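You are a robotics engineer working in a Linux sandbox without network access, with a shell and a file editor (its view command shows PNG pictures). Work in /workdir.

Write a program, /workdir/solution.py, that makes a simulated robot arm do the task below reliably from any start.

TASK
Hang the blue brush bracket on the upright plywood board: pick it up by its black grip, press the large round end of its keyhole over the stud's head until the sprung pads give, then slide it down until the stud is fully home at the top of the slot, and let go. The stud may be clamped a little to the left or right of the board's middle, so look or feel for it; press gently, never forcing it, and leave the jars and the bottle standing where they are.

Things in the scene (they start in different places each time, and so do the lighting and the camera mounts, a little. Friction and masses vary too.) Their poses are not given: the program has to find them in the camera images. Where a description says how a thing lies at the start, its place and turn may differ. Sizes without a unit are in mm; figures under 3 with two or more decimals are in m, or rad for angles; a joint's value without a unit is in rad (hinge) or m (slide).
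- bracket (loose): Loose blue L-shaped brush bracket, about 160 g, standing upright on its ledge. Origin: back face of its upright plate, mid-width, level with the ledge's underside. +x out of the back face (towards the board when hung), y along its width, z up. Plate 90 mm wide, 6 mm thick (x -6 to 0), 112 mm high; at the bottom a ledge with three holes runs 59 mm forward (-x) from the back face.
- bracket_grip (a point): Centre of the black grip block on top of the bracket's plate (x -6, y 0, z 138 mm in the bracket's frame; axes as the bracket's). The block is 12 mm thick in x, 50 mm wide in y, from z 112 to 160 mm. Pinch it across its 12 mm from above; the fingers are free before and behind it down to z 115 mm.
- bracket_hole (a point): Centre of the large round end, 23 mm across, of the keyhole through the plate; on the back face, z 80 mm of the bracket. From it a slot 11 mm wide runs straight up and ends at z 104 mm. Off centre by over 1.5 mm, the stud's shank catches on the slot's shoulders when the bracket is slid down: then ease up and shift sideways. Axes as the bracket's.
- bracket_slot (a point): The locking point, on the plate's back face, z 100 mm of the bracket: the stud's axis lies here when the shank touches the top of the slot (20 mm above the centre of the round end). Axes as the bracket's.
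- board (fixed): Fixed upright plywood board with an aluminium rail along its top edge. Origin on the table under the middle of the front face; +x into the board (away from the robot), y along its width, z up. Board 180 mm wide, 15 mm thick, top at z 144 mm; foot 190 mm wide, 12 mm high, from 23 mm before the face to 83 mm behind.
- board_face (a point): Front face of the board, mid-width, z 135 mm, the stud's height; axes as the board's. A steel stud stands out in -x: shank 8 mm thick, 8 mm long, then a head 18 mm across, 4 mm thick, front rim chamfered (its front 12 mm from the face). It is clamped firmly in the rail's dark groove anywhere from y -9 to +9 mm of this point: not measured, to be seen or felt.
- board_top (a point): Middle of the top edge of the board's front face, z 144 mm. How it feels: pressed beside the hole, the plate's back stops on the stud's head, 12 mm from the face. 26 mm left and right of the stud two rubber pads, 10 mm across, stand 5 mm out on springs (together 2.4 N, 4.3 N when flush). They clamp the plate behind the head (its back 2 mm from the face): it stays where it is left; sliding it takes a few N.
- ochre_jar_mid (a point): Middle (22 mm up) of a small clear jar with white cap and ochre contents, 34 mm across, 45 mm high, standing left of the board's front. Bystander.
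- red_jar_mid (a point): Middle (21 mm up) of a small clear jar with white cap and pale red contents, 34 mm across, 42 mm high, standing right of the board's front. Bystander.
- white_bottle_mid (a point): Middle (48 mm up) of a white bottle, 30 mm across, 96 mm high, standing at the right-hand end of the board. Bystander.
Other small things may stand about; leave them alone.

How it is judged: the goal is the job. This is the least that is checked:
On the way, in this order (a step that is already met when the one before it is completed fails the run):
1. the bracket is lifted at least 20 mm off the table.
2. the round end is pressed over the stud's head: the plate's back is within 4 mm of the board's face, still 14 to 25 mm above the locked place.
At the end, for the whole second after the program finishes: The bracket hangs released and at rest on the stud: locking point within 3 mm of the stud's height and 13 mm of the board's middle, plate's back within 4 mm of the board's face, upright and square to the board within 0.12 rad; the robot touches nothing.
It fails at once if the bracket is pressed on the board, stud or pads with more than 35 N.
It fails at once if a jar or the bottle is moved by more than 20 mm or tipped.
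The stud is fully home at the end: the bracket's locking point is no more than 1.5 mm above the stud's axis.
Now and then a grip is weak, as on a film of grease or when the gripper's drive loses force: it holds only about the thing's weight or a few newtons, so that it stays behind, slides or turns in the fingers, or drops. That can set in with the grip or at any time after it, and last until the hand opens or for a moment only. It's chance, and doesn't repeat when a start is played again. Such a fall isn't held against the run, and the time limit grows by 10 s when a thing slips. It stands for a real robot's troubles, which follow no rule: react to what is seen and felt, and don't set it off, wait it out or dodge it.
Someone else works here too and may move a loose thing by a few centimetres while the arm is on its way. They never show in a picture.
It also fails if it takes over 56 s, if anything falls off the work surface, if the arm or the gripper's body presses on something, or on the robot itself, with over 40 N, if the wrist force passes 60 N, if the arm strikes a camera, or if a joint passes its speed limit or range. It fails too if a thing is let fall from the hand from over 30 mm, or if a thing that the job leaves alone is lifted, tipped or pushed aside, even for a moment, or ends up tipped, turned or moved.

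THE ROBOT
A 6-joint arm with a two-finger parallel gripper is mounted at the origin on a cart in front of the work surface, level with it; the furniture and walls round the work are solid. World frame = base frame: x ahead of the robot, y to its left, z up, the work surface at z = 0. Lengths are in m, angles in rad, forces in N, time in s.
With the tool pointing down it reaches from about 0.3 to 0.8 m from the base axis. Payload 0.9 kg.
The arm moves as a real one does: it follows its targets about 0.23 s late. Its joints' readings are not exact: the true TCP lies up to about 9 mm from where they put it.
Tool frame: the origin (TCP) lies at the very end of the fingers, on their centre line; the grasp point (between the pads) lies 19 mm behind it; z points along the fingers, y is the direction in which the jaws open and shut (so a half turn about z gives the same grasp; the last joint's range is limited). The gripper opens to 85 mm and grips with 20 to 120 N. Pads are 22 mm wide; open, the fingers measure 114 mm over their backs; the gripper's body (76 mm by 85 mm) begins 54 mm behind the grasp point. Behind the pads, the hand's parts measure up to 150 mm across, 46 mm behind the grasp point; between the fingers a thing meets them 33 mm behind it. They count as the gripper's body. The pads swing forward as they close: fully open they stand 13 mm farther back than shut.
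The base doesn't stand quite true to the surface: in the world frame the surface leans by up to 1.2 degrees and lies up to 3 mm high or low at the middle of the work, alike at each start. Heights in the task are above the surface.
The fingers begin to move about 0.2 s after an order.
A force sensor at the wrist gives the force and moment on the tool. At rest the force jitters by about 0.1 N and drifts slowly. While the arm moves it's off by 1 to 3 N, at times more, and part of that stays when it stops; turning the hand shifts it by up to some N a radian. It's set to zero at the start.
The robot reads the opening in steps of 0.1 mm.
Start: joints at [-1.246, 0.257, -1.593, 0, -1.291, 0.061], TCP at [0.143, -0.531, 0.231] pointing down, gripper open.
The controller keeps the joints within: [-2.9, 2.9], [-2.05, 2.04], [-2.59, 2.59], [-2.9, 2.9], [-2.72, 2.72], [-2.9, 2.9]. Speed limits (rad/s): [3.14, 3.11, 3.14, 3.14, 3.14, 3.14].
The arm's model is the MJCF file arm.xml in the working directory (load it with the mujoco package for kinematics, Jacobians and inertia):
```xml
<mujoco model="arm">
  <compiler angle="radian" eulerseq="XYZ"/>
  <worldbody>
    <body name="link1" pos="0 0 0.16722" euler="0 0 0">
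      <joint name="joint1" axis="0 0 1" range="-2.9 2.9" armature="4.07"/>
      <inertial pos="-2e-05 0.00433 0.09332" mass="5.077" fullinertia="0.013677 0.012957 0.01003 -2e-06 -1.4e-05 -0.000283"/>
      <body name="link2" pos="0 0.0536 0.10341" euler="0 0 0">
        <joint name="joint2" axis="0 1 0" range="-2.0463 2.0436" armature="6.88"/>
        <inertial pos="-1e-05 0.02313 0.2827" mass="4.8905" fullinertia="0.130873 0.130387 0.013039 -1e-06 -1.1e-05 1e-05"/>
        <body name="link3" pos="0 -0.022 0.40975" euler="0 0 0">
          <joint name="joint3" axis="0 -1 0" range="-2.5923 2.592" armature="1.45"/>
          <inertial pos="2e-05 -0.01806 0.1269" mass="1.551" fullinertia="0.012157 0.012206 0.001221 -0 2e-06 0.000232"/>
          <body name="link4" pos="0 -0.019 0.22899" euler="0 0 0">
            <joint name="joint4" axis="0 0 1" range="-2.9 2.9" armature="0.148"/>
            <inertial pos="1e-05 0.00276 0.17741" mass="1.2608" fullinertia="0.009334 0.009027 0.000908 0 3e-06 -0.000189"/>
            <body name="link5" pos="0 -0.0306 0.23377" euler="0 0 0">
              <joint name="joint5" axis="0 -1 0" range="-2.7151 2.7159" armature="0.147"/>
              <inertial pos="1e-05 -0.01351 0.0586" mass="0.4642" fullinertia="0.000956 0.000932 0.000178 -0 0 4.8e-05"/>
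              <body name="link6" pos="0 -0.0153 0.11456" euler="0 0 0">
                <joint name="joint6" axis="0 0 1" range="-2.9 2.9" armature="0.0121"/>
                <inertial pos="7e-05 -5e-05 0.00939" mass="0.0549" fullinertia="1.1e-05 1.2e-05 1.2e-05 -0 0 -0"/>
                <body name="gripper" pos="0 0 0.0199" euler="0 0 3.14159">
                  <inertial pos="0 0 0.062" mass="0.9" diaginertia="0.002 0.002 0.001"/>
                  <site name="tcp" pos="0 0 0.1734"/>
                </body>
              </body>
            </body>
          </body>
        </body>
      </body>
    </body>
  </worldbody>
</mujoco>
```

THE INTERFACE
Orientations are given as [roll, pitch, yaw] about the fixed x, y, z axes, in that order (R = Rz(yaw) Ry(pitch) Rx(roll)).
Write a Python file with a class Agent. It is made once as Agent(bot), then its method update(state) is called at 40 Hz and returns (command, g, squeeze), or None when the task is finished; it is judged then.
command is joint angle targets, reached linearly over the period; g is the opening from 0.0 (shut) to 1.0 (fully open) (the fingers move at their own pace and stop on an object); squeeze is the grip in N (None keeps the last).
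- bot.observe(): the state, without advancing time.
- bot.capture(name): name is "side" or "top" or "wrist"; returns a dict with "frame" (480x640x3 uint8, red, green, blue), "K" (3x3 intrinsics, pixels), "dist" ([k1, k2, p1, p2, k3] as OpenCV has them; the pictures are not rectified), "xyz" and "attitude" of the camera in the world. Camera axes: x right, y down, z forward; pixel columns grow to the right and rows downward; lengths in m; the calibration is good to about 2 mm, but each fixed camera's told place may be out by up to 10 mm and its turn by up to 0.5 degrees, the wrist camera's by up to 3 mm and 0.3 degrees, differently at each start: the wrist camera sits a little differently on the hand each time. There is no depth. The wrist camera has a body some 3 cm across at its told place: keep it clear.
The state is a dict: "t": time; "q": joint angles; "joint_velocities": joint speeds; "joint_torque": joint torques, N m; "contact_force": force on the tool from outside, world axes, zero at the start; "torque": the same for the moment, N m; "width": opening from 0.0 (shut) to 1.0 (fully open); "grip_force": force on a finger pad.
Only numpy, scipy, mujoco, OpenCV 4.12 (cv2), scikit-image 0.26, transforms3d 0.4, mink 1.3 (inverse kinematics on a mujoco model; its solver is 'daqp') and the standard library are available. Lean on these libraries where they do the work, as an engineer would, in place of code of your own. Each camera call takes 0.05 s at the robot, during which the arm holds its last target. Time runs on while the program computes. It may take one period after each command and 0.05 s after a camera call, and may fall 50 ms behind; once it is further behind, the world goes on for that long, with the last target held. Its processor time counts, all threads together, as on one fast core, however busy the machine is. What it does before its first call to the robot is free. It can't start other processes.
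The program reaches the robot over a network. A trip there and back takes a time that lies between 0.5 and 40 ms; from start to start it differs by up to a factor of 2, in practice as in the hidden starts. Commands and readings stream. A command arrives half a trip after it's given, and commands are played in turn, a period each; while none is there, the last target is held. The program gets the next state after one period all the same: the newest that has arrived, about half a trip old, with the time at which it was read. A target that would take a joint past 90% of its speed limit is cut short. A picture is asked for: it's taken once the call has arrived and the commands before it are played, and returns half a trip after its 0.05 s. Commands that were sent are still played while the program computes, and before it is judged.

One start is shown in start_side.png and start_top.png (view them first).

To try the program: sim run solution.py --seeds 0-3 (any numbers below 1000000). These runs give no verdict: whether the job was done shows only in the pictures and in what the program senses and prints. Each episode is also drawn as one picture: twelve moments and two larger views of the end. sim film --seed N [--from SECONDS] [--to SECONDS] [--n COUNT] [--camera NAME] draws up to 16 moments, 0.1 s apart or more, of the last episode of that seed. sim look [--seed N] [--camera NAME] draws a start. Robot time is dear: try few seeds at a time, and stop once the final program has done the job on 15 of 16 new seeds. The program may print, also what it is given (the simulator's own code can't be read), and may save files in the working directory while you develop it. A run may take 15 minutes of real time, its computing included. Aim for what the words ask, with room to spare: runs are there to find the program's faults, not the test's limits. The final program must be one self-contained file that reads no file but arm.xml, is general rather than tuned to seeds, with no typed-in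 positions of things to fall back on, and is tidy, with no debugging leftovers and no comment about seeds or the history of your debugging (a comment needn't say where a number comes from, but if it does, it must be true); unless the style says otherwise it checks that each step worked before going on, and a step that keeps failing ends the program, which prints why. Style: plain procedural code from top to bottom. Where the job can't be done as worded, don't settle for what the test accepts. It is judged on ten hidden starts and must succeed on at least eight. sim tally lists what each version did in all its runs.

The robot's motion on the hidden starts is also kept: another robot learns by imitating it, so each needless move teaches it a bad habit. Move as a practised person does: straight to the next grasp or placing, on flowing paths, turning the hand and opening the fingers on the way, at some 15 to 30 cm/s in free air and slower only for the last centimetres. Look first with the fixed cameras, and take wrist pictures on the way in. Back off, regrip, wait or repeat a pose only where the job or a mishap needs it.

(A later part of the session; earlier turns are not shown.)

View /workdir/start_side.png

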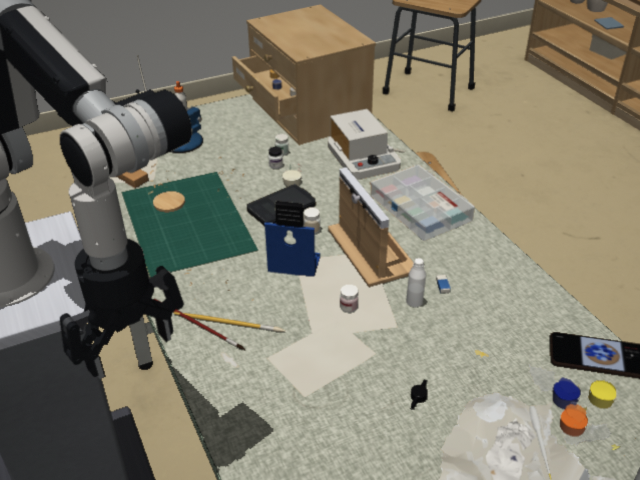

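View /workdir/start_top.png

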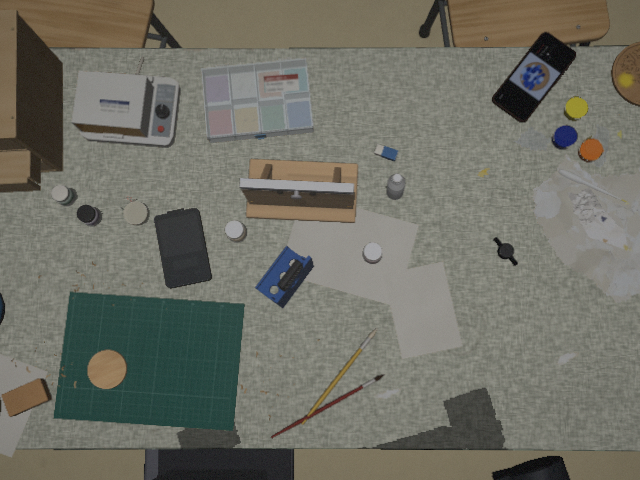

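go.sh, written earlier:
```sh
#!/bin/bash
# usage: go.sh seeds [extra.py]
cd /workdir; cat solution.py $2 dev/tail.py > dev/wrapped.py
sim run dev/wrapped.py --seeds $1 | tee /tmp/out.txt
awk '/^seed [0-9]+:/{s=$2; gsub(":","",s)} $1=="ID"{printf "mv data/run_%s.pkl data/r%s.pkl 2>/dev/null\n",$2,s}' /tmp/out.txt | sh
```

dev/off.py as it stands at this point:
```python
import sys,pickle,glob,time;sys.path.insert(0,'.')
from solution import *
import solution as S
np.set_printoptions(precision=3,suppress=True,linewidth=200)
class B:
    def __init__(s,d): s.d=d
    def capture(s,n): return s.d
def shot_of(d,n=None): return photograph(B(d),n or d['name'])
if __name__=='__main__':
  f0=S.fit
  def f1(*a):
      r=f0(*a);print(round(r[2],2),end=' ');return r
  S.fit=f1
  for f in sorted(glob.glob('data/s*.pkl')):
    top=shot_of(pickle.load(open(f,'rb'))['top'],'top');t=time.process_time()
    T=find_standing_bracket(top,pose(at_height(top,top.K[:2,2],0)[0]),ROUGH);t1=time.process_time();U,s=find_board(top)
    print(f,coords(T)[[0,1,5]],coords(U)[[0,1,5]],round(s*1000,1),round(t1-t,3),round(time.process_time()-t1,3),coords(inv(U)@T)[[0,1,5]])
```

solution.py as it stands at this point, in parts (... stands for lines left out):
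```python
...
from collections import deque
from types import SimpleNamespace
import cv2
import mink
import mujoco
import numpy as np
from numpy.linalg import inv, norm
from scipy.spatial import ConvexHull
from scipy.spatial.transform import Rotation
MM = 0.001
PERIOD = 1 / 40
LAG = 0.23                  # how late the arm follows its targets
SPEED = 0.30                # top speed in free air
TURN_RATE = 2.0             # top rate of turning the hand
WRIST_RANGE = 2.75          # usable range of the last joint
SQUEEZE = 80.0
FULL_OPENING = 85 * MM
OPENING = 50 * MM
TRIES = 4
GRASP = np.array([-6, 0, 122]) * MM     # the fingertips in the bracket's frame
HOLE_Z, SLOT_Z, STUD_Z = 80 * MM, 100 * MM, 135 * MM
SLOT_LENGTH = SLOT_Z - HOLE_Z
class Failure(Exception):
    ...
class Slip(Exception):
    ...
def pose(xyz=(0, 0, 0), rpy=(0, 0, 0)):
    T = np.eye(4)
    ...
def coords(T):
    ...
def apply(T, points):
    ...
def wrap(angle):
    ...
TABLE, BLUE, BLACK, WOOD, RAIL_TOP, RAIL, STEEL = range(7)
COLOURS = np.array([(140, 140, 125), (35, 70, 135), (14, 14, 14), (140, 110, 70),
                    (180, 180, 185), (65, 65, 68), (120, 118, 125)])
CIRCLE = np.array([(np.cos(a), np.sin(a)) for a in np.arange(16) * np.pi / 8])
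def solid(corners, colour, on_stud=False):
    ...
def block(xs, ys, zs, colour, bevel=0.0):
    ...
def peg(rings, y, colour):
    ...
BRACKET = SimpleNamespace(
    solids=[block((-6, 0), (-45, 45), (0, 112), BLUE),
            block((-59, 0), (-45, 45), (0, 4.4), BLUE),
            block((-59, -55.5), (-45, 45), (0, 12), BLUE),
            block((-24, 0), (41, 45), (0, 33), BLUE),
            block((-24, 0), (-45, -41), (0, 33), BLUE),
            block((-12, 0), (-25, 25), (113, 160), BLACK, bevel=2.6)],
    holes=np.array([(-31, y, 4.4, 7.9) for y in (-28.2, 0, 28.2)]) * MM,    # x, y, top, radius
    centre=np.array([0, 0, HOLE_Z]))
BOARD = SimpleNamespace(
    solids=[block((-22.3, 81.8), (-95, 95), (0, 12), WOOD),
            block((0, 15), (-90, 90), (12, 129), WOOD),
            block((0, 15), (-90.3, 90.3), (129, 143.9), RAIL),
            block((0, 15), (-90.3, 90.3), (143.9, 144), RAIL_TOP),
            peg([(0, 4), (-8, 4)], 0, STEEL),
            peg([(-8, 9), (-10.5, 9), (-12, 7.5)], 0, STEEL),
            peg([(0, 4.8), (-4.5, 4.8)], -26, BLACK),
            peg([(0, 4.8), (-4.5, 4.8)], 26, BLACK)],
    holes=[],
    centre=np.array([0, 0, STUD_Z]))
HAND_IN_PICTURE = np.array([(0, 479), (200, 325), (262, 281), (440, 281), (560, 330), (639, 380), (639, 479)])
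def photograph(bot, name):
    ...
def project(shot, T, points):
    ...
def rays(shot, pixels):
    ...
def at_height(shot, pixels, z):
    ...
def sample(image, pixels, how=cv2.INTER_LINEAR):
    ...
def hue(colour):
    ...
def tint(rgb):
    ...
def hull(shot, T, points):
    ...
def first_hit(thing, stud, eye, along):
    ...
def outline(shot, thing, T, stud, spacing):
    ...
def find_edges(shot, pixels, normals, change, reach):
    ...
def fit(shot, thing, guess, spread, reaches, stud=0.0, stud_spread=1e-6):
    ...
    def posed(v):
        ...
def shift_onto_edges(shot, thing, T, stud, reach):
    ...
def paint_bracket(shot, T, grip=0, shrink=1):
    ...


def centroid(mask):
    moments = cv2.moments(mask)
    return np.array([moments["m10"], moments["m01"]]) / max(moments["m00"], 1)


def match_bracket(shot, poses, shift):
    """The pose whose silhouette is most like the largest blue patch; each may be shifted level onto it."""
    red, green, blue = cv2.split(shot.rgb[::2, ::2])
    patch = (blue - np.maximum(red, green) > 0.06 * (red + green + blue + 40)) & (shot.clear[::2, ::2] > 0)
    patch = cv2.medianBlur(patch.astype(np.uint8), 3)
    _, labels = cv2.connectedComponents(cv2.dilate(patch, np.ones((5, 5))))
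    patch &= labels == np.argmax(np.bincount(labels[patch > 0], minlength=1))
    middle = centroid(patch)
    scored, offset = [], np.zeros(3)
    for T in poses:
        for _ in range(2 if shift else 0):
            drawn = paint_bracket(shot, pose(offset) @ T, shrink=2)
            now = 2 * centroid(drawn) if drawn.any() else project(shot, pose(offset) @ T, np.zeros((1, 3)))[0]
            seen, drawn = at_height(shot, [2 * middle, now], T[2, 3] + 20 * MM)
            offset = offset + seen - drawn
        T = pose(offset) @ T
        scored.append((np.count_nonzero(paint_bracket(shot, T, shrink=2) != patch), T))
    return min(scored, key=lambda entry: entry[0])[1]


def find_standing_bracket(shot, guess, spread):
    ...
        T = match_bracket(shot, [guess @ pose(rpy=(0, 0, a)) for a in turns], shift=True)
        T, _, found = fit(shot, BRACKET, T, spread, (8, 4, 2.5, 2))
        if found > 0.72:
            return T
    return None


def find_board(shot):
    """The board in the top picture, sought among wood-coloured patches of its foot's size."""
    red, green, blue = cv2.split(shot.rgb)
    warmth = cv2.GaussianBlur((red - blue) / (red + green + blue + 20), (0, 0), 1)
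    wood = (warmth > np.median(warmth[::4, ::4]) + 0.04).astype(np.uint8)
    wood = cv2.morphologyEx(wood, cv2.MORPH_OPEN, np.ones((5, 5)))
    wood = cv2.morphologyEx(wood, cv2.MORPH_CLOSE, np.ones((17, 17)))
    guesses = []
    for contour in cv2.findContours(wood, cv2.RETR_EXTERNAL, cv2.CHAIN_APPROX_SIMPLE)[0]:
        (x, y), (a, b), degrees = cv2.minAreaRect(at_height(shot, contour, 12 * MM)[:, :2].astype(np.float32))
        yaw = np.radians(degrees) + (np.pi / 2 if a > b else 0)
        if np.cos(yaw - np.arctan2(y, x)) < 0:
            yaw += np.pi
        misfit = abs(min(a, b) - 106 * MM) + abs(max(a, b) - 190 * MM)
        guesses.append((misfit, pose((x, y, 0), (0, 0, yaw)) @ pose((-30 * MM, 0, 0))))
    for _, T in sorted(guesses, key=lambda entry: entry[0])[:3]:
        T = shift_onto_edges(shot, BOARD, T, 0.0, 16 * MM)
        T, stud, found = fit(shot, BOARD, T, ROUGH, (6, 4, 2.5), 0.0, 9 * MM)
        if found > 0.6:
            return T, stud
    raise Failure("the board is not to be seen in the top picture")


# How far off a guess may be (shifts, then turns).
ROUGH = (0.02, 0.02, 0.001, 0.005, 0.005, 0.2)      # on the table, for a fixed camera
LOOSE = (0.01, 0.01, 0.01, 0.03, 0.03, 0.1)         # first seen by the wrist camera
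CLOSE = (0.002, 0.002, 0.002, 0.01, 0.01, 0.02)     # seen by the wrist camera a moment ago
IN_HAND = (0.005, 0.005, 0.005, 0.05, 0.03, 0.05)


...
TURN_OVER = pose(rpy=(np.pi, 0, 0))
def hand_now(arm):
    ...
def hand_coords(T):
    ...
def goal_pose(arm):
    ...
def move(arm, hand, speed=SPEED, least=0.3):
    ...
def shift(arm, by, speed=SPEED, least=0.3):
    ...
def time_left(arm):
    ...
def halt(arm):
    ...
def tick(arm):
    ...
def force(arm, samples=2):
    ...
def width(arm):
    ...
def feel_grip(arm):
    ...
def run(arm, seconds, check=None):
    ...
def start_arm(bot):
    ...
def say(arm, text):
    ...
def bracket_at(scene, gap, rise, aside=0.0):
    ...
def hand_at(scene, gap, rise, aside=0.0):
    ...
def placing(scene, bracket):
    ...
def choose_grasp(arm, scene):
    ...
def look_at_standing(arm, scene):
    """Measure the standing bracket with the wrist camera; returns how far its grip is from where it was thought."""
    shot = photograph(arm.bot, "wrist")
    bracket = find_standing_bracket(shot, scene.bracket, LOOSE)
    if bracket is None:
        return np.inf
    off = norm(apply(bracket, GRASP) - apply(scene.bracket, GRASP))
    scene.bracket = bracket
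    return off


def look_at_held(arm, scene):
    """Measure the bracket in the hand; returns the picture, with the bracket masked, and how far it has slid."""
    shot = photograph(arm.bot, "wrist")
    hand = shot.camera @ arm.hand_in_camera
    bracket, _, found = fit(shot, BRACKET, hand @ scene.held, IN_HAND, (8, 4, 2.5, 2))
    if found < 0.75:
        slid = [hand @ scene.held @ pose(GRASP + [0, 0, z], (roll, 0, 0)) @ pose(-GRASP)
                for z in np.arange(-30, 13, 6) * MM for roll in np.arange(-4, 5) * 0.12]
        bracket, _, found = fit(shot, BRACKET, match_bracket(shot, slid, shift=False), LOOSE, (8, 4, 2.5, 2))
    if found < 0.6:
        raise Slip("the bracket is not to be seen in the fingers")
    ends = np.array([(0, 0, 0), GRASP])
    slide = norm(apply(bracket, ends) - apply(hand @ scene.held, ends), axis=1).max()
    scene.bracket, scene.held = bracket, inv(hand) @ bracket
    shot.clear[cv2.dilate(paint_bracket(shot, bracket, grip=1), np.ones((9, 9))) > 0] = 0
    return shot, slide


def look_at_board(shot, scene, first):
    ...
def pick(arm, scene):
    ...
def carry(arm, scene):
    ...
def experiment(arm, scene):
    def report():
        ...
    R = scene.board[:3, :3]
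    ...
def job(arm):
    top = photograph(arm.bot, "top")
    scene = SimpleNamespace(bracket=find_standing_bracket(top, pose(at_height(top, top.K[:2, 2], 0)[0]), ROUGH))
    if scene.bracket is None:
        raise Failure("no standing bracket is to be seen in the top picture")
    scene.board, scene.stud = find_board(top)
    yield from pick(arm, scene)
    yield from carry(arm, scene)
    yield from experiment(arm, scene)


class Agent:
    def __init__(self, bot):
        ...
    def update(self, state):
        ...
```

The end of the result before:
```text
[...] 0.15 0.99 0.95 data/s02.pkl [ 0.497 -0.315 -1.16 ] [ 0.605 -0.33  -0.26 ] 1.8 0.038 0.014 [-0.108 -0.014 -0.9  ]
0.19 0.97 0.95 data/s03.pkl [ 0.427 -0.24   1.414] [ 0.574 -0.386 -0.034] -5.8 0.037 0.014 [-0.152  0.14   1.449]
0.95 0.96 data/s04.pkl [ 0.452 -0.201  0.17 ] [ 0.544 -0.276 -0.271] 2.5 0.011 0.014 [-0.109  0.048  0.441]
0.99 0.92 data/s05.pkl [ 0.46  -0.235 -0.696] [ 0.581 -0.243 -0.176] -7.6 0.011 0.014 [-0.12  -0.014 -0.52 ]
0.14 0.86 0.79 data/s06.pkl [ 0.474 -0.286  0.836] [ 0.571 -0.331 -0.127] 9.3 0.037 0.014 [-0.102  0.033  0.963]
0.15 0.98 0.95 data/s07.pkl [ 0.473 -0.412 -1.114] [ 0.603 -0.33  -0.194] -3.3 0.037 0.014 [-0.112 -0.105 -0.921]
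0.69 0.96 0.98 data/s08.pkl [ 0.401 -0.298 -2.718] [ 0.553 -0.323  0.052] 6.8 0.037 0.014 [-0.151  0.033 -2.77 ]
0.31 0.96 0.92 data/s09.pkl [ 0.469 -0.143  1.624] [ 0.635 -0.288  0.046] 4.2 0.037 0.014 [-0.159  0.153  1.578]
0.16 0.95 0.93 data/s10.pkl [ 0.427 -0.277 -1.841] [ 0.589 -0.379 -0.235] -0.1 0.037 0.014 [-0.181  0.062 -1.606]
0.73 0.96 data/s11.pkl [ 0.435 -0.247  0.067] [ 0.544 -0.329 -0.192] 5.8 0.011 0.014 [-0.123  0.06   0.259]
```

```bash
cd /workdir; python - <<'E'
s=open('solution.py').read()
a=s.index("def match_bracket");b=s.index("def find_board")
s=s[:a]+'''def blue_patch(shot):
    """The largest patch of blue in a picture, at half size."""
    red, green, blue = cv2.split(shot.rgb[::2, ::2])
    patch = (blue - np.maximum(red, green) > 0.06 * (red + green + blue + 40)) & (shot.clear[::2, ::2] > 0)
    patch = cv2.medianBlur(patch.astype(np.uint8), 3)
    _, labels = cv2.connectedComponents(cv2.dilate(patch, np.ones((5, 5))))
    return patch & (labels == np.argmax(np.bincount(labels[patch > 0], minlength=1)))


def overlap(shot, T, patch):
    drawn = paint_bracket(shot, T, shrink=2)
    return np.count_nonzero(drawn & patch) / max(np.count_nonzero(drawn | patch), 1)


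def find_standing_bracket(shot, guess, turns, spread):
    """The bracket standing on the table, at one of these turns from the guess; None if it isn't seen so."""
    patch = blue_patch(shot)
    height = guess[2, 3] + 20 * MM
    middle = at_height(shot, 2 * centroid(patch), height)[0]
    offset = middle - apply(guess, np.array([-20, 0, 20]) * MM)
    poses = []
    for turn in turns:
        T = guess @ pose(rpy=(0, 0, turn))
        for _ in range(2):
            drawn = paint_bracket(shot, pose(offset) @ T, shrink=2)
            if drawn.any():
                offset = offset + middle - at_height(shot, 2 * centroid(drawn), height)[0]
        poses.append(pose(offset) @ T)
    T, _, found = fit(shot, BRACKET, max(poses, key=lambda T: overlap(shot, T, patch)), spread, (8, 4, 2.5, 2))
    return T if found > 0.7 and overlap(shot, T, patch) > 0.7 else None


'''+s[b:]
s=s.replace("# How far off a guess may be (shifts","SAME_TURN, ANY_TURN = (0, -0.15, 0.15), np.arange(32) * np.pi / 16\n\n# How far off a guess may be (shifts")
s=s.replace("""    bracket = find_standing_bracket(shot, scene.bracket, LOOSE)
    if bracket is None:
        return np.inf
""","""    bracket = find_standing_bracket(shot, scene.bracket, SAME_TURN, LOOSE)
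    if bracket is None:
        bracket = find_standing_bracket(shot, scene.bracket, ANY_TURN, LOOSE)
    if bracket is None:
        return np.inf
""")
s=s.replace("find_standing_bracket(top, pose(at_height(top, top.K[:2, 2], 0)[0]), ROUGH)","find_standing_bracket(top, pose(), ANY_TURN, ROUGH)")
s=s.replace("""        bracket, _, found = fit(shot, BRACKET, match_bracket(shot, slid, shift=False), LOOSE, (8, 4, 2.5, 2))
""","""        patch = blue_patch(shot)
        guess = max(slid, key=lambda T: overlap(shot, T, patch))
        bracket, _, found = fit(shot, BRACKET, guess, LOOSE, (8, 4, 2.5, 2))
""")
open('solution.py','w').write(s)
s=open('dev/off.py').read()
s=s.replace("pose(at_height(top,top.K[:2,2],0)[0]),ROUGH)","pose(),ANY_TURN,ROUGH)").replace("print(f,","print(f,round(overlap(top,T,blue_patch(top)),2),")
open('dev/off.py','w').write(s)
E
OMP_NUM_THREADS=1 python dev/off.py && dev/go.sh 0-1
```

```text
0.99 0.98 data/s00.pkl 0.82 [ 0.524 -0.165  1.225] [ 0.616 -0.236 -0.299] 6.2 0.03 0.02 [-0.108  0.041  1.524]
0.99 0.86 data/s01.pkl 0.73 [ 0.425 -0.25  -1.349] [ 0.587 -0.217  0.127] -3.4 0.028 0.018 [-0.165 -0.012 -1.476]
0.99 0.95 data/s02.pkl 0.78 [ 0.497 -0.315 -1.16 ] [ 0.605 -0.33  -0.26 ] 1.8 0.028 0.017 [-0.108 -0.014 -0.9  ]
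0.97 0.95 data/s03.pkl 0.81 [ 0.427 -0.24   1.414] [ 0.574 -0.386 -0.034] -5.8 0.027 0.016 [-0.152  0.14   1.449]
0.95 0.96 data/s04.pkl 0.79 [ 0.452 -0.201  0.17 ] [ 0.544 -0.276 -0.271] 2.5 0.027 0.016 [-0.109  0.048  0.441]
0.99 0.92 data/s05.pkl 0.78 [ 0.46  -0.235 -0.697] [ 0.581 -0.243 -0.176] -7.6 0.027 0.016 [-0.12  -0.014 -0.521]
0.86 0.79 data/s06.pkl 0.73 [ 0.474 -0.286  0.836] [ 0.571 -0.331 -0.127] 9.3 0.027 0.016 [-0.102  0.033  0.963]
0.98 0.95 data/s07.pkl 0.8 [ 0.473 -0.412 -1.114] [ 0.603 -0.33  -0.194] -3.3 0.027 0.017 [-0.112 -0.105 -0.921]
0.96 0.98 
Traceback (most recent call last):
  File "/workdir/dev/off.py", line 17, in <module>
    print(f,round(overlap(top,T,blue_patch(top)),2),coords(T)[[0,1,5]],coords(U)[[0,1,5]],round(s*1000,1),round(t1-t,3),round(time.process_time()-t1,3),coords(inv(U)@T)[[0,1,5]])
                  ~~~~~~~^^^^^^^^^^^^^^^^^^^^^^^
  File "/workdir/solution.py", line 306, in overlap
    drawn = paint_bracket(shot, T, shrink=2)
  File "/workdir/solution.py", line 286, in paint_bracket
    corners = (16 / shrink * project(shot, T, part.corners)).astype(np.int32)
                             ~~~~~~~^^^^^^^^^^^^^^^^^^^^^^^
  File "/workdir/solution.py", line 132, in project
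    seen = apply(shot.view @ T, points)
                 ~~~~~~~~~~^~~
ValueError: matmul: Input operand 1 does not have enough dimensions (has 0, gufunc core with signature (n?,k),(k,m?)->(n?,m?) requires 1)
```

```bash
cd /workdir; sed -i 's/overlap(shot, T, patch) > 0.7/overlap(shot, T, patch) > 0.55/' solution.py; OMP_NUM_THREADS=1 python dev/off.py | tail -4 && dev/go.sh 0-1
```

```text
0.96 0.98 data/s08.pkl 0.66 [ 0.401 -0.298 -2.718] [ 0.553 -0.323  0.052] 6.8 0.026 0.015 [-0.151  0.033 -2.77 ]
0.96 0.92 data/s09.pkl 0.83 [ 0.469 -0.143  1.624] [ 0.635 -0.288  0.046] 4.2 0.026 0.015 [-0.159  0.153  1.578]
0.95 0.93 data/s10.pkl 0.66 [ 0.427 -0.277 -1.841] [ 0.589 -0.379 -0.235] -0.1 0.026 0.015 [-0.181  0.062 -1.606]
0.98 0.96 data/s11.pkl 0.7 [ 0.375 -0.251 -3.079] [ 0.544 -0.329 -0.192] 5.8 0.027 0.015 [-0.181  0.045 -2.887]
seed 0: ran (17.39 s)
  peaks (forces smoothed over 0.04 s; joint_speed as a share of its limit): {'wrist_N': 16.66, 'joint_speed': 0.55}
  printed:
      4.9 s  slide 1.0 held [-0.0003  0.006  -0.1229 -0.0005 -0.0017  1.5741]
      6.2 s  slide 0.9 True [ 0.0776  0.0262 -0.0013] board [ 0.6171 -0.2314  0.0048 -0.008  -0.0183 -0.284 ] 0.0069 held [-0.0008  0.0058 -0.1236  0.0012 -0.0007  1.5729]
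      6.6 s  slide 0.1 True [ 0.0458  0.0222 -0.003 ] board [ 0.6168 -0.2312  0.0054 -0.0091 -0.02   -0.2844] 0.0061 held [-0.0008  0.0058 -0.1235  0.0018 -0.0005  1.5722]
      7.0 s  slide 0.3 True [ 0.0287  0.0206 -0.0003] board [ 0.6168 -0.2312  0.005  -0.0093 -0.0214 -0.2841] 0.0062 held [-0.0009  0.0058 -0.1238  0.0023 -0.0008  1.5725]
    [18.2 20.1  0. ] [-0.1  0.1  0.1] 78
    [18.1 20.1  0. ] [-0.1  0.2 -0.1] 78
    [17.9 20.1  0. ] [-0.1  0.2 -0.1] 78
    [17.5 20.1 -0. ] [-0.2  0.4  0.2] 78
    [17.1 20.1  0. ] [-0.4 -0.2  0.1] 78
    [16.6 20.  -0. ] [-0.2  0.4 -0. ] 78
    [16. 20. -0.] [-0.4  0.1  0.3] 78
    [15.5 20.  -0. ] [-0.4 -0.   0.3] 78
    [14.9 20.  -0. ] [-0.3 -0.1  0.3] 78
    [14.3 20.  -0. ] [-0.6 -0.7  0.8] 78
    [13.7 20.  -0. ] [-0.5 -0.4  0.5] 78
    [13.1 20.  -0. ] [-0.2  0.1  0.3] 78
    [12.5 20.  -0. ] [-0.3 -0.2  0. ] 78
    [11.9 20.  -0. ] [-0.3 -0.7 -0.1] 78
    [11.3 20.  -0. ] [-0.3 -0.   0.3] 78
    [10.8 19.9 -0. ] [-0.2  0.  -0.4] 78
    [10.2 19.9 -0. ] [-0.6 -0.1 -0.7] 78
    [ 9.6 19.9 -0. ] [-1.1 -0.6 -0.5] 78
    [ 9.1 19.8 -0. ] [-0.8 -0.6 -0.4] 78
    [ 8.5 19.8 -0. ] [-1.  -0.4 -0.9] 78
    [ 7.9 19.9 -0. ] [-0.7 -0.2 -0.8] 78
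    [ 7.2 19.9 -0. ] [-0.8 -0.2 -0.7] 78
    [ 6.6 19.9 -0. ] [-0.6  0.1 -0.9] 78
    [ 6.  19.9 -0. ] [-0.8 -0.2 -1.1] 78
    [ 5.8 19.9 -0. ] [-1.9 -0.2 -0.4] 78
    [ 5.6 19.8 -0. ] [-3.2 -0.1 -0. ] 78
    [ 4.9 19.8 -0. ] [-3.   0.1  0.2] 78
    [ 4.2 19.8 -0. ] [-3.5 -0.3 -0. ] 78
    [ 3.5 19.8 -0. ] [-3.7 -0.2  0.1] 78
    [ 2.8 19.8 -0. ] [-3.7  0.2  0.5] 78
    [ 2.2 19.8 -0. ] [-4.   0.2  0.3] 78
    [ 1.6 19.8 -0. ] [-4.5  0.1 -0. ] 78
    [ 0.9 19.8 -0. ] [-4.9  0.6  0. ] 78
    [ 0.7 19.8 -0. ] [-6.2  1.   1.2] 78
    [ 0.7 19.8 -0. ] [-6.6  0.9  1.5] 78
    [ 0.6 19.8 -0. ] [-7.3  0.8  1.6] 78
    [ 0.6 19.8 -0.1] [-7.9  0.8  2.1] 78
    [ 0.6 19.8 -0.1] [-8.4  0.7  2.4] 78
    [ 0.5 19.8 -0.1] [-8.5  0.4  2.6] 78
    [ 0.5 19.8 -0.1] [-8.8  0.6  3.1] 78
    [ 0.5 19.8 -0.1] [-9.5  0.8  3.4] 79
    [ 0.5 19.8 -0.1] [-10.    0.5   3.5] 79
    [ 0.5 19.8 -0.1] [-10.5   0.8   4.1] 79
     > [ 0.4 19.8 -0.1] [-11.3   1.    4.3]
     > [ 0.4 19.8 -0.1] [-11.9   1.2   5.1]
     > [ 0.4 19.8 -0.1] [-11.9   1.3   5.3]
     > [ 0.4 19.8 -0.1] [-11.8   1.3   5.2]
     > [ 0.4 19.7 -0.1] [-11.7   1.3   5.4]
     > [ 0.4 19.7 -0.1] [-11.9   1.2   5.2]
     > [ 0.4 19.7 -0.1] [-11.8   1.2   5.1]
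     > [ 0.4 19.7 -0.1] [-12.1   1.2   5.1]
     10.8 s  slide 19.2 True [0.003  0.0016 0.0044] board [ 0.6166 -0.2313  0.0049 -0.0107 -0.0217 -0.2859] 0.0062 held [-0.0025 -0.0001 -0.142  -0.0305  0.0364  1.5728]
    [ 0.2 19.9 -0.1] [-11.8   1.2   5.1] 79
    [ 0.2 19.9 -0.2] [-11.8   1.1   5.2] 79
    [ 0.2 19.9 -0.2] [-11.9   1.2   5.1] 79
    [ 0.2 19.9 -0.2] [-11.9   1.3   5.2] 79
    [ 0.2 19.9 -0.1] [-12.    1.1   5.2] 79
    [ 0.2 19.9 -0.2] [-11.9   1.2   4.9] 79
    [ 0.2 19.9 -0.2] [-12.   1.   5.] 79
    [ 0.2 19.9 -0.2] [-12.3   1.4   6.1] 79
    [ 0.2 19.8 -0.1] [-12.3   1.1   6.9] 79
    [ 0.2 19.8 -0.2] [-12.7   1.    7.1] 79
    [ 0.2 19.7 -0.2] [-12.8   0.6   6.6] 79
    [ 0.2 19.6 -0.2] [-13.1   0.7   6.8] 79
    [ 0.2 19.5 -0.2] [-13.5   0.7   6.6] 79
    [ 0.2 19.4 -0.2] [-13.9   0.7   6.7] 79
    [ 0.2 19.3 -0.2] [-14.    0.6   6.9] 79
    [ 0.2 19.2 -0.2] [-14.1   0.5   7.2] 79
    [ 0.2 19.  -0.2] [-14.3   0.6   7.2] 79
    [ 0.2 18.8 -0.2] [-14.3   0.6   7.5] 79
    [ 0.2 18.6 -0.2] [-14.4   0.1   7.4] 79
    [ 0.2 18.4 -0.2] [-14.3  -0.1   7.9] 79
    [ 0.2 18.2 -0.2] [-14.2  -0.2   7.5] 79
    [ 0.2 18.  -0.2] [-14.2  -0.2   7.7] 79
    [ 0.2 17.8 -0.2] [-13.9  -0.1   7.4] 79
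    [ 0.2 17.6 -0.2] [-13.7  -0.4   7.3] 79
    [ 0.2 17.4 -0.1] [-14.1  -0.3   7.3] 79
    [ 0.2 17.2 -0.1] [-13.9  -0.1   7. ] 79
    [ 0.2 17.  -0.1] [-14.   -0.2   7.1] 79
    [ 0.2 16.8 -0.1] [-14.1  -0.4   7.2] 79
    [ 0.2 16.6 -0.1] [-14.4  -0.3   7.1] 79
    [ 0.2 16.4 -0.1] [-13.5  -0.3   6.9] 79
    [ 0.2 16.2 -0.1] [-13.5   0.1   7.4] 79
    [ 0.2 15.9 -0.1] [-13.7   0.3   7.2] 79
    [ 0.2 15.8 -0.1] [-13.9   0.1   7. ] 79
    [ 0.2 15.5 -0.1] [-14.    0.    7.2] 79
    [ 0.2 15.3 -0.1] [-14.   -0.4   6.8] 79
    [ 0.2 15.1 -0.1] [-14.2  -0.3   7. ] 79
    [ 0.2 14.9 -0.1] [-13.9  -0.2   7. ] 79
    [ 0.2 14.7 -0.1] [-14.    0.1   7.3] 79
    [ 0.3 14.5 -0.1] [-14.   -0.    7.4] 79
    [ 0.3 14.3 -0.1] [-14.1  -0.1   7.1] 79
    [ 0.3 14.1 -0.1] [-14.3  -0.2   7. ] 79
    [ 0.3 13.9 -0.1] [-14.3  -0.2   7.1] 79
    [ 0.3 13.7 -0.1] [-14.5  -0.1   7.3] 79
    [ 0.3 13.5 -0.1] [-14.5   0.2   7.2] 79
    [ 0.3 13.3 -0.1] [-14.9  -0.    7.2] 79
    [ 0.3 13.1 -0.1] [-14.9   0.1   7.3] 79
    [ 0.3 12.9 -0.1] [-14.7   0.3   7.2] 79
    [ 0.3 12.7 -0.1] [-14.8   0.3   7.6] 79
    [ 0.3 12.5 -0.1] [-14.8   0.2   7.5] 79
    [ 0.3 12.3 -0.1] [-15.    0.1   7.4] 79
    [ 0.3 12.1 -0.1] [-15.3   0.1   7.3] 79
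    [ 0.3 11.9 -0.1] [-15.1   0.3   7.5] 79
    [ 0.3 11.7 -0.1] [-14.9   0.3   7.5] 79
    [ 0.3 11.5 -0.1] [-14.6   0.4   7.6] 79
    [ 0.3 11.3 -0.1] [-14.5   0.4   7.2] 79
    [ 0.3 11.1 -0.1] [-14.5   0.2   7.5] 79
    [ 0.3 10.9 -0.1] [-14.7   0.6   7.4] 79
    [ 0.3 10.7 -0.1] [-14.8   0.4   7.4] 79
    [ 0.3 10.5 -0.1] [-14.7   0.2   7.7] 79
    [ 0.3 10.3 -0.1] [-14.9   0.2   7.6] 79
    [ 0.3 10.1 -0.1] [-14.9  -0.2   7.3] 79
    [ 0.3  9.9 -0. ] [-14.9  -0.1   7.4] 79
    [ 0.4  9.7 -0. ] [-14.9  -0.    7.2] 79
    [ 0.4  9.5 -0. ] [-14.7   0.    7.7] 79
    [ 0.4  9.3 -0. ] [-14.8   0.2   7.6] 79
    [ 0.4  9.1 -0. ] [-14.8   0.5   7.4] 79
    [ 0.4  8.9 -0. ] [-14.7   0.1   7.3] 79
    [ 0.4  8.7 -0. ] [-14.8   0.1   7.7] 79
    [ 0.4  8.5 -0. ] [-14.8  -0.1   7.6] 79
    [ 0.4  8.3 -0. ] [-14.9  -0.2   7.5] 79
    [ 0.4  8.1 -0. ] [-14.8  -0.4   7.4] 79
    [ 0.4  7.9 -0. ] [-14.8  -0.3   7.6] 79
    [ 0.4  7.6 -0. ] [-14.6  -0.4   8. ] 79
    [ 0.4  7.4 -0. ] [-14.7  -0.5   7.7] 79
    [ 0.4  7.2 -0. ] [-14.4  -0.4   7.5] 79
    [ 0.4  7.  -0. ] [-14.6  -0.2   7.8] 79
    [ 0.4  6.8 -0. ] [-14.6   0.2   7.8] 79
    [ 0.4  6.6 -0. ] [-14.8   0.2   7.7] 79
    [ 0.4  6.4 -0. ] [-15.1   0.1   7.8] 79
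    [ 0.4  6.2 -0. ] [-14.8  -0.3   7.8] 79
    [0.4 6.  0. ] [-15.3  -0.    7.9] 79
    [0.4 5.8 0. ] [-15.1   0.1   7.8] 79
    [0.4 5.6 0. ] [-15.1  -0.2   7.7] 79
    [0.4 5.4 0. ] [-15.3  -0.2   7.4] 79
    [0.5 5.2 0. ] [-15.5  -0.2   7.4] 79
    [0.5 5.  0. ] [-15.2  -0.5   7.3] 79
    [0.5 4.8 0. ] [-15.2  -0.6   7.6] 79
    [0.5 4.6 0. ] [-15.6  -0.3   7.7] 79
    [0.5 4.4 0. ] [-15.6  -0.2   7.6] 79
    [0.5 4.2 0. ] [-15.3  -0.2   7.7] 79
    [0.5 4.  0. ] [-15.8   0.1   7.8] 79
    [0.5 3.8 0. ] [-16.2   0.2   7.7] 79
    [0.5 3.6 0. ] [-16.1   0.    7.7] 79
    [0.5 3.4 0. ] [-16.3  -0.    7.6] 79
    [0.5 3.2 0. ] [-16.1   0.3   7.9] 79
    [0.5 3.  0. ] [-16.    0.3   7.6] 79
    [0.5 2.8 0. ] [-16.   -0.    7.6] 79
    [0.5 2.6 0. ] [-15.5  -0.1   7.5] 79
    [0.5 2.4 0. ] [-15.7  -0.1   7.4] 79
    [0.5 2.2 0.1] [-15.6  -0.6   7.3] 79
    [0.5 2.  0.1] [-15.4  -0.2   7.6] 79
    [0.5 1.8 0.1] [-15.5   0.    7.8] 79
    [0.5 1.6 0.1] [-15.7  -0.1   7.4] 79
    [0.5 1.4 0.1] [-15.4  -0.1   7.7] 79
    [0.5 1.2 0.1] [-15.5  -0.1   7.8] 79
    [0.5 1.  0.1] [-15.6  -0.4   7.8] 79
    [0.6 0.8 0.1] [-15.5  -0.3   7.6] 79
    [0.6 0.6 0.1] [-15.7  -0.3   7.8] 79
    [0.6 0.4 0.1] [-16.  -0.   8.] 79
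    [0.6 0.2 0.1] [-15.9   0.3   7.8] 79
    [ 0.6 -0.   0.1] [-16.2  -0.2   7.8] 79
    [ 0.6 -0.2  0.1] [-16.5  -0.1   7.8] 79
    [ 0.6 -0.4  0.1] [-16.5  -0.1   8.2] 79
     > [ 0.6 -0.6  0.1] [-16.4   0.    8.4]
     > [ 0.6 -1.   0.1] [-16.    0.4   7.6]
     > [ 0.6 -1.2  0.1] [-16.    0.1   7.8]
     > [ 0.6 -1.2  0.1] [-15.9   0.2   7.6]
     > [ 0.6 -1.2  0.1] [-16.    0.    7.9]
     > [ 0.6 -1.2  0.1] [-15.9   0.2   7.9]
     > [ 0.6 -1.2  0.1] [-16.    0.3   7.8]
     > [ 0.6 -1.2  0.1] [-16.1   0.1   7.8]
     14.4 s  slide 11.2 True [ 0.0059 -0.0299  0.0072] board [ 0.6165 -0.2312  0.005  -0.0102 -0.0216 -0.2853] 0.0062 held [-0.0028 -0.0027 -0.1523 -0.0553  0.0369  1.5758]
     15.0 s  slide 9.3 True [ 0.0076 -0.0346  0.0082] board [ 0.6165 -0.2311  0.005  -0.0098 -0.022  -0.2849] 0.0062 held [-0.0032 -0.011  -0.1566 -0.063   0.0575  1.5787]
     16.0 s  slide 23.1 True [ 0.004   0.0011 -0.0008] board [ 0.6168 -0.2315  0.0047 -0.0104 -0.0221 -0.2859] 0.0062 held [-0.0006 -0.0045 -0.1771  0.002   0.0346  1.5626]
    ID 84152 found [(1, 'br', 0.99), (1, 'bo', 0.99), (2, 'br', 0.98), (3, 'br', 0.95), (4, 'br', 0.99), (5, 'br', 1.0), (6, 'br', 1.0), (6, 'bo', 0.98), (7, 'br', 1.0), (7, 'bo', 0.94), (8, 'br', 1.0), (8, 'bo', 0.97), (9, 'br', 0.78), (9, 'bo', 0.97), (10, 'br', 0.67), (10, 'br', 0.67), (10, 'bo', 0.97), (11, 'br', 0.68), (11, 'br', 0.68), (11, 'bo', 0.96), (12, 'br', 0.52), (12, 'br', 0.62), (12, 'bo', 0.98)]
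seed 1: ran (16.9 s)
  peaks (forces smoothed over 0.04 s; joint_speed as a share of its limit): {'wrist_N': 19.07, 'joint_speed': 0.56}
  printed:
      4.3 s  slide 3.6 held [ 0.0001 -0.0027 -0.1234  0.0017  0.0014 -1.5665]
      5.8 s  slide 0.4 True [0.0933 0.0281 0.0147] board [ 0.6001 -0.2307  0.0025 -0.0127 -0.0121  0.1364] -0.0054 held [ 0.0001 -0.0028 -0.1238  0.0016  0.0001 -1.5662]
      6.4 s  slide 0.2 True [0.0419 0.0214 0.0056] board [ 0.5984 -0.231   0.0028 -0.0137 -0.0087  0.1346] -0.0050 held [ 0.0001 -0.003  -0.1236  0.0014 -0.0006 -1.5684]
      6.8 s  slide 0.4 True [ 0.0277  0.0196 -0.0005] board [ 0.598  -0.2311  0.0033 -0.0148 -0.0092  0.1335] -0.0047 held [ 0.0001 -0.003  -0.1239  0.0014 -0.0004 -1.5686]
    [18.1 20.  -0.1] [-0.1  0.2 -0.1] 79
    [18.1 20.  -0. ] [-0.1  0.  -0.1] 79
    [17.9 20.  -0. ] [ 0.1  0.2 -0.2] 79
    [17.5 20.1 -0. ] [ 0.4  0.2 -0. ] 79
    [17. 20. -0.] [ 0.2 -0.2  0.2] 79
    [16.5 20.  -0. ] [ 0.3  0.1 -0.2] 79
    [16. 20. -0.] [ 0.3 -0.2  0.1] 79
    [15.4 20.  -0. ] [0.4 0.1 0.2] 79
    [14.8 20.   0. ] [0.3 0.2 0.2] 79
    [14.2 20.   0. ] [ 0.8  0.3 -0.1] 79
    [13.6 20.   0. ] [ 0.4  0.7 -0.4] 79
    [13. 20.  0.] [0.  0.3 0.1] 79
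    [12.5 20.   0. ] [0.1 0.1 0.2] 79
    [11.9 20.   0. ] [ 0.1  0.3 -0.3] 79
    [11.3 20.   0. ] [-0.1  0.3 -0.1] 79
    [10.7 20.  -0. ] [ 0.2  0.6 -0.2] 79
    [10.1 20.   0. ] [ 0.2  0.2 -0.3] 79
    [ 9.5 20.  -0. ] [ 0.4  0.3 -0.2] 79
    [ 8.9 20.  -0. ] [0.1 0.2 0. ] 79
    [ 8.3 20.   0. ] [-0.3  0.1 -0.3] 79
    [ 7.7 20.  -0. ] [ 0.1  0.4 -0.4] 79
    [ 7.1 20.  -0. ] [ 0.5  0.1 -0.4] 79
    [ 6.5 20.  -0. ] [ 0.1 -0.  -0. ] 79
    [ 5.9 20.   0. ] [0.3 0.  0.3] 79
    [ 5.7 20.  -0. ] [-1.4  0.5  0.8] 79
    [ 5.5 19.9 -0. ] [-2.4  0.4  1.2] 79
    [ 4.8 19.9 -0. ] [-2.5  0.9  1.2] 79
    [ 4.1 19.9 -0. ] [-2.7  0.8  1.3] 79
    [ 3.5 19.9 -0. ] [-3.1  1.4  1.8] 79
    [ 2.8 19.9 -0. ] [-3.3  0.9  1.8] 79
    [ 2.2 19.9 -0. ] [-3.3  1.3  2. ] 79
    [ 1.6 19.9 -0. ] [-4.   1.1  2.2] 79
    [ 0.9 19.9 -0.1] [-4.3  1.3  1.7] 79
    [ 0.7 19.9  0. ] [-6.5  0.5  2.6] 79
    [ 0.6 19.9  0. ] [-6.9  0.6  2.7] 79
    [ 0.6 19.9  0. ] [-7.3  0.5  3. ] 79
    [ 0.6 19.9  0. ] [-7.7  0.4  3.4] 79
    [ 0.6 19.9 -0. ] [-8.   0.8  3.7] 79
    [ 0.6 19.9 -0. ] [-8.2  0.7  4.1] 79
    [ 0.5 19.9 -0. ] [-9.1  0.9  4.6] 79
    [ 0.5 19.9 -0. ] [-9.4  0.8  4.7] 79
    [ 0.5 19.9 -0. ] [-9.8  0.6  4.7] 79
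    [ 0.5 19.9 -0. ] [-10.   1.   5.] 79
    [ 0.5 19.8 -0. ] [-10.3   0.7   4.8] 79
     > [ 0.5 19.8 -0. ] [-10.9   0.7   4.8]
     > [ 0.5 19.7 -0.1] [-11.    0.5   4.8]
     > [ 0.5 19.6 -0.1] [-10.9   0.6   4.5]
     > [ 0.5 19.6 -0.1] [-10.8   0.6   4.3]
     > [ 0.5 19.6 -0.1] [-10.9   0.6   4.5]
     > [ 0.5 19.6 -0.1] [-11.    0.6   4.4]
     > [ 0.5 19.6 -0.1] [-10.8   0.5   4.2]
     > [ 0.5 19.6 -0.1] [-10.9   0.5   4.4]
     10.6 s  slide 0.9 True [0.0001 0.018  0.0003] board [ 0.5972 -0.2314  0.0051 -0.0151 -0.0092  0.1339] -0.0047 held [ 0.0002 -0.0021 -0.1237  0.0013  0.0049 -1.5665]
    [-0.3 17.7  0.1] [-10.9   0.6   4.4] 79
    [-0.3 17.7  0.1] [-10.9   0.5   4.2] 79
    [-0.3 17.7  0.1] [-11.    0.7   4.3] 79
    [-0.3 17.7  0.1] [-10.9   0.5   4.3] 79
    [-0.3 17.7  0.1] [-10.9   0.5   4.3] 79
    [-0.3 17.7  0.1] [-10.8   0.5   4.3] 79
    [-0.3 17.6  0.1] [-10.4   0.2   4.6] 79
    [-0.3 17.2  0.1] [-11.7   0.5   4.9] 79
    [-0.3 16.9  0.1] [-12.6   0.9   4.9] 79
    [-0.4 16.5  0. ] [-12.3   1.    5.4] 79
    [-0.3 15.9 -0. ] [-12.7   0.5   5.2] 79
    [-0.3 15.3 -0.1] [-12.8   0.4   5.2] 79
    [-0.3 14.7 -0.1] [-13.1   0.8   5.3] 79
    [-0.3 14.2 -0.1] [-13.2   0.1   5. ] 79
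    [-0.3 13.6 -0.1] [-13.1   0.5   5.1] 79
    [-0.3 13.  -0.1] [-13.4   0.3   5.3] 79
    [-0.3 12.4 -0.2] [-13.4   0.4   5.6] 79
    [-0.3 11.8 -0.2] [-13.3  -0.3   5.5] 79
    [-0.3 11.2 -0.2] [-13.3  -0.1   5.5] 79
    [-0.3 10.6 -0.2] [-13.2   0.    5.3] 79
    [-0.3  9.9 -0.2] [-13.4   0.5   5.5] 79
    [-0.2  9.3 -0.2] [-13.6   0.4   5.5] 79
    [-0.2  9.1 -0.2] [-13.5   0.4   6.1] 79
    [-0.2  8.7 -0.2] [-13.5  -0.1   5.6] 79
    [-0.2  8.1 -0.2] [-13.9   0.1   6. ] 79
    [-0.2  7.9 -0.2] [-13.8   0.1   6. ] 80
    [-0.2  7.5 -0.1] [-14.    0.4   6.2] 80
    [-0.2  7.3 -0.1] [-14.    0.3   6.2] 80
    [-0.2  7.1 -0.1] [-13.7   0.3   6.3] 80
    [-0.2  6.9 -0.1] [-13.9   0.5   6.2] 80
    [-0.2  6.7 -0.1] [-14.    0.5   6.2] 80
    [-0.2  6.3 -0.1] [-14.    0.6   6.3] 80
    [-0.2  6.1 -0.1] [-13.9   0.7   6.4] 80
    [-0.2  5.9 -0.1] [-14.2   0.5   6.4] 80
    [-0.2  5.7 -0.1] [-14.4   0.2   6. ] 80
    [-0.2  5.5 -0.1] [-14.6   0.2   6. ] 80
    [-0.2  5.3 -0.1] [-14.4   0.4   6.1] 80
    [-0.2  5.1 -0.1] [-14.2   0.3   5.7] 80
    [-0.2  4.5 -0.1] [-14.    0.4   5.6] 80
    [-0.1  3.9 -0.1] [-14.    0.4   6. ] 80
    [-0.1  3.3 -0.1] [-14.5   0.1   5.9] 80
    [-0.1  2.7 -0.1] [-14.4   0.4   5.7] 80
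    [-0.1  2.1 -0.1] [-14.5   0.3   5.8] 80
    [-0.1  1.9 -0.1] [-14.8   0.1   6. ] 80
    [-0.1  1.5 -0.1] [-14.    0.6   5.9] 80
    [-0.1  0.9 -0.1] [-14.1   0.5   5.6] 80
    [-0.1  0.2 -0. ] [-14.5  -0.1   6.1] 80
    [-0.1  0.1 -0.1] [-14.8   0.4   8.6] 80
    [-0.1  0.1 -0.1] [-15.    0.6   9.7] 80
    [-0.1  0.1 -0.1] [-15.5   1.1  10.2] 80
     > [-0.1  0.1 -0.1] [-15.9   1.3  10.7]
     > [-0.1  0.  -0.1] [-16.    1.3  10.9]
     > [-0.1  0.  -0.1] [-16.    1.3  11. ]
     > [-0.1  0.  -0.1] [-15.9   1.3  10.9]
     > [-0.1  0.  -0.1] [-16.1   1.3  10.8]
     > [-0.1  0.  -0.1] [-16.1   1.3  11. ]
     > [-0.1  0.  -0.1] [-16.    1.4  10.9]
     > [-0.1  0.  -0.1] [-16.1   1.3  10.8]
     13.9 s  slide 0.1 True [0.0004 0.0002 0.0006] board [ 0.5972 -0.2314  0.0051 -0.0097 -0.009   0.1351] -0.0047 held [ 0.0002 -0.0021 -0.1237  0.0015  0.0049 -1.5681]
     14.5 s  slide 5.7 True [0.002  0.0004 0.001 ] board [ 0.5973 -0.2313  0.0049 -0.007  -0.0092  0.1357] -0.0047 held [ 0.0012  0.0028 -0.1223  0.0098 -0.0008 -1.5661]
     15.5 s  slide 54.4 True [0.0022 0.0021 0.0006] board [ 0.5972 -0.2317  0.0051 -0.014  -0.0094  0.1341] -0.0047 held [ 0.0012  0.0027 -0.1767  0.0065 -0.0025 -1.5653]
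    ID 15833 found [(1, 'br', 0.99), (1, 'bo', 0.86), (2, 'br', 0.95), (3, 'br', 0.97), (4, 'br', 0.96), (5, 'br', 0.98), (6, 'br', 0.97), (6, 'bo', 0.78), (7, 'br', 0.99), (7, 'bo', 0.88), (8, 'br', 0.99), (8, 'bo', 0.91), (9, 'br', 0.91), (9, 'bo', 0.94), (10, 'br', 0.94), (10, 'bo', 0.93), (11, 'br', 0.98), (11, 'bo', 0.94), (12, 'br', 0.28), (12, 'br', 0.96), (12, 'bo', 0.97)]
seed 0 drawn, picture: /workdir/pics/film_18_0.png
seed 1 drawn, picture: /workdir/pics/film_18_1.png
2 run
```

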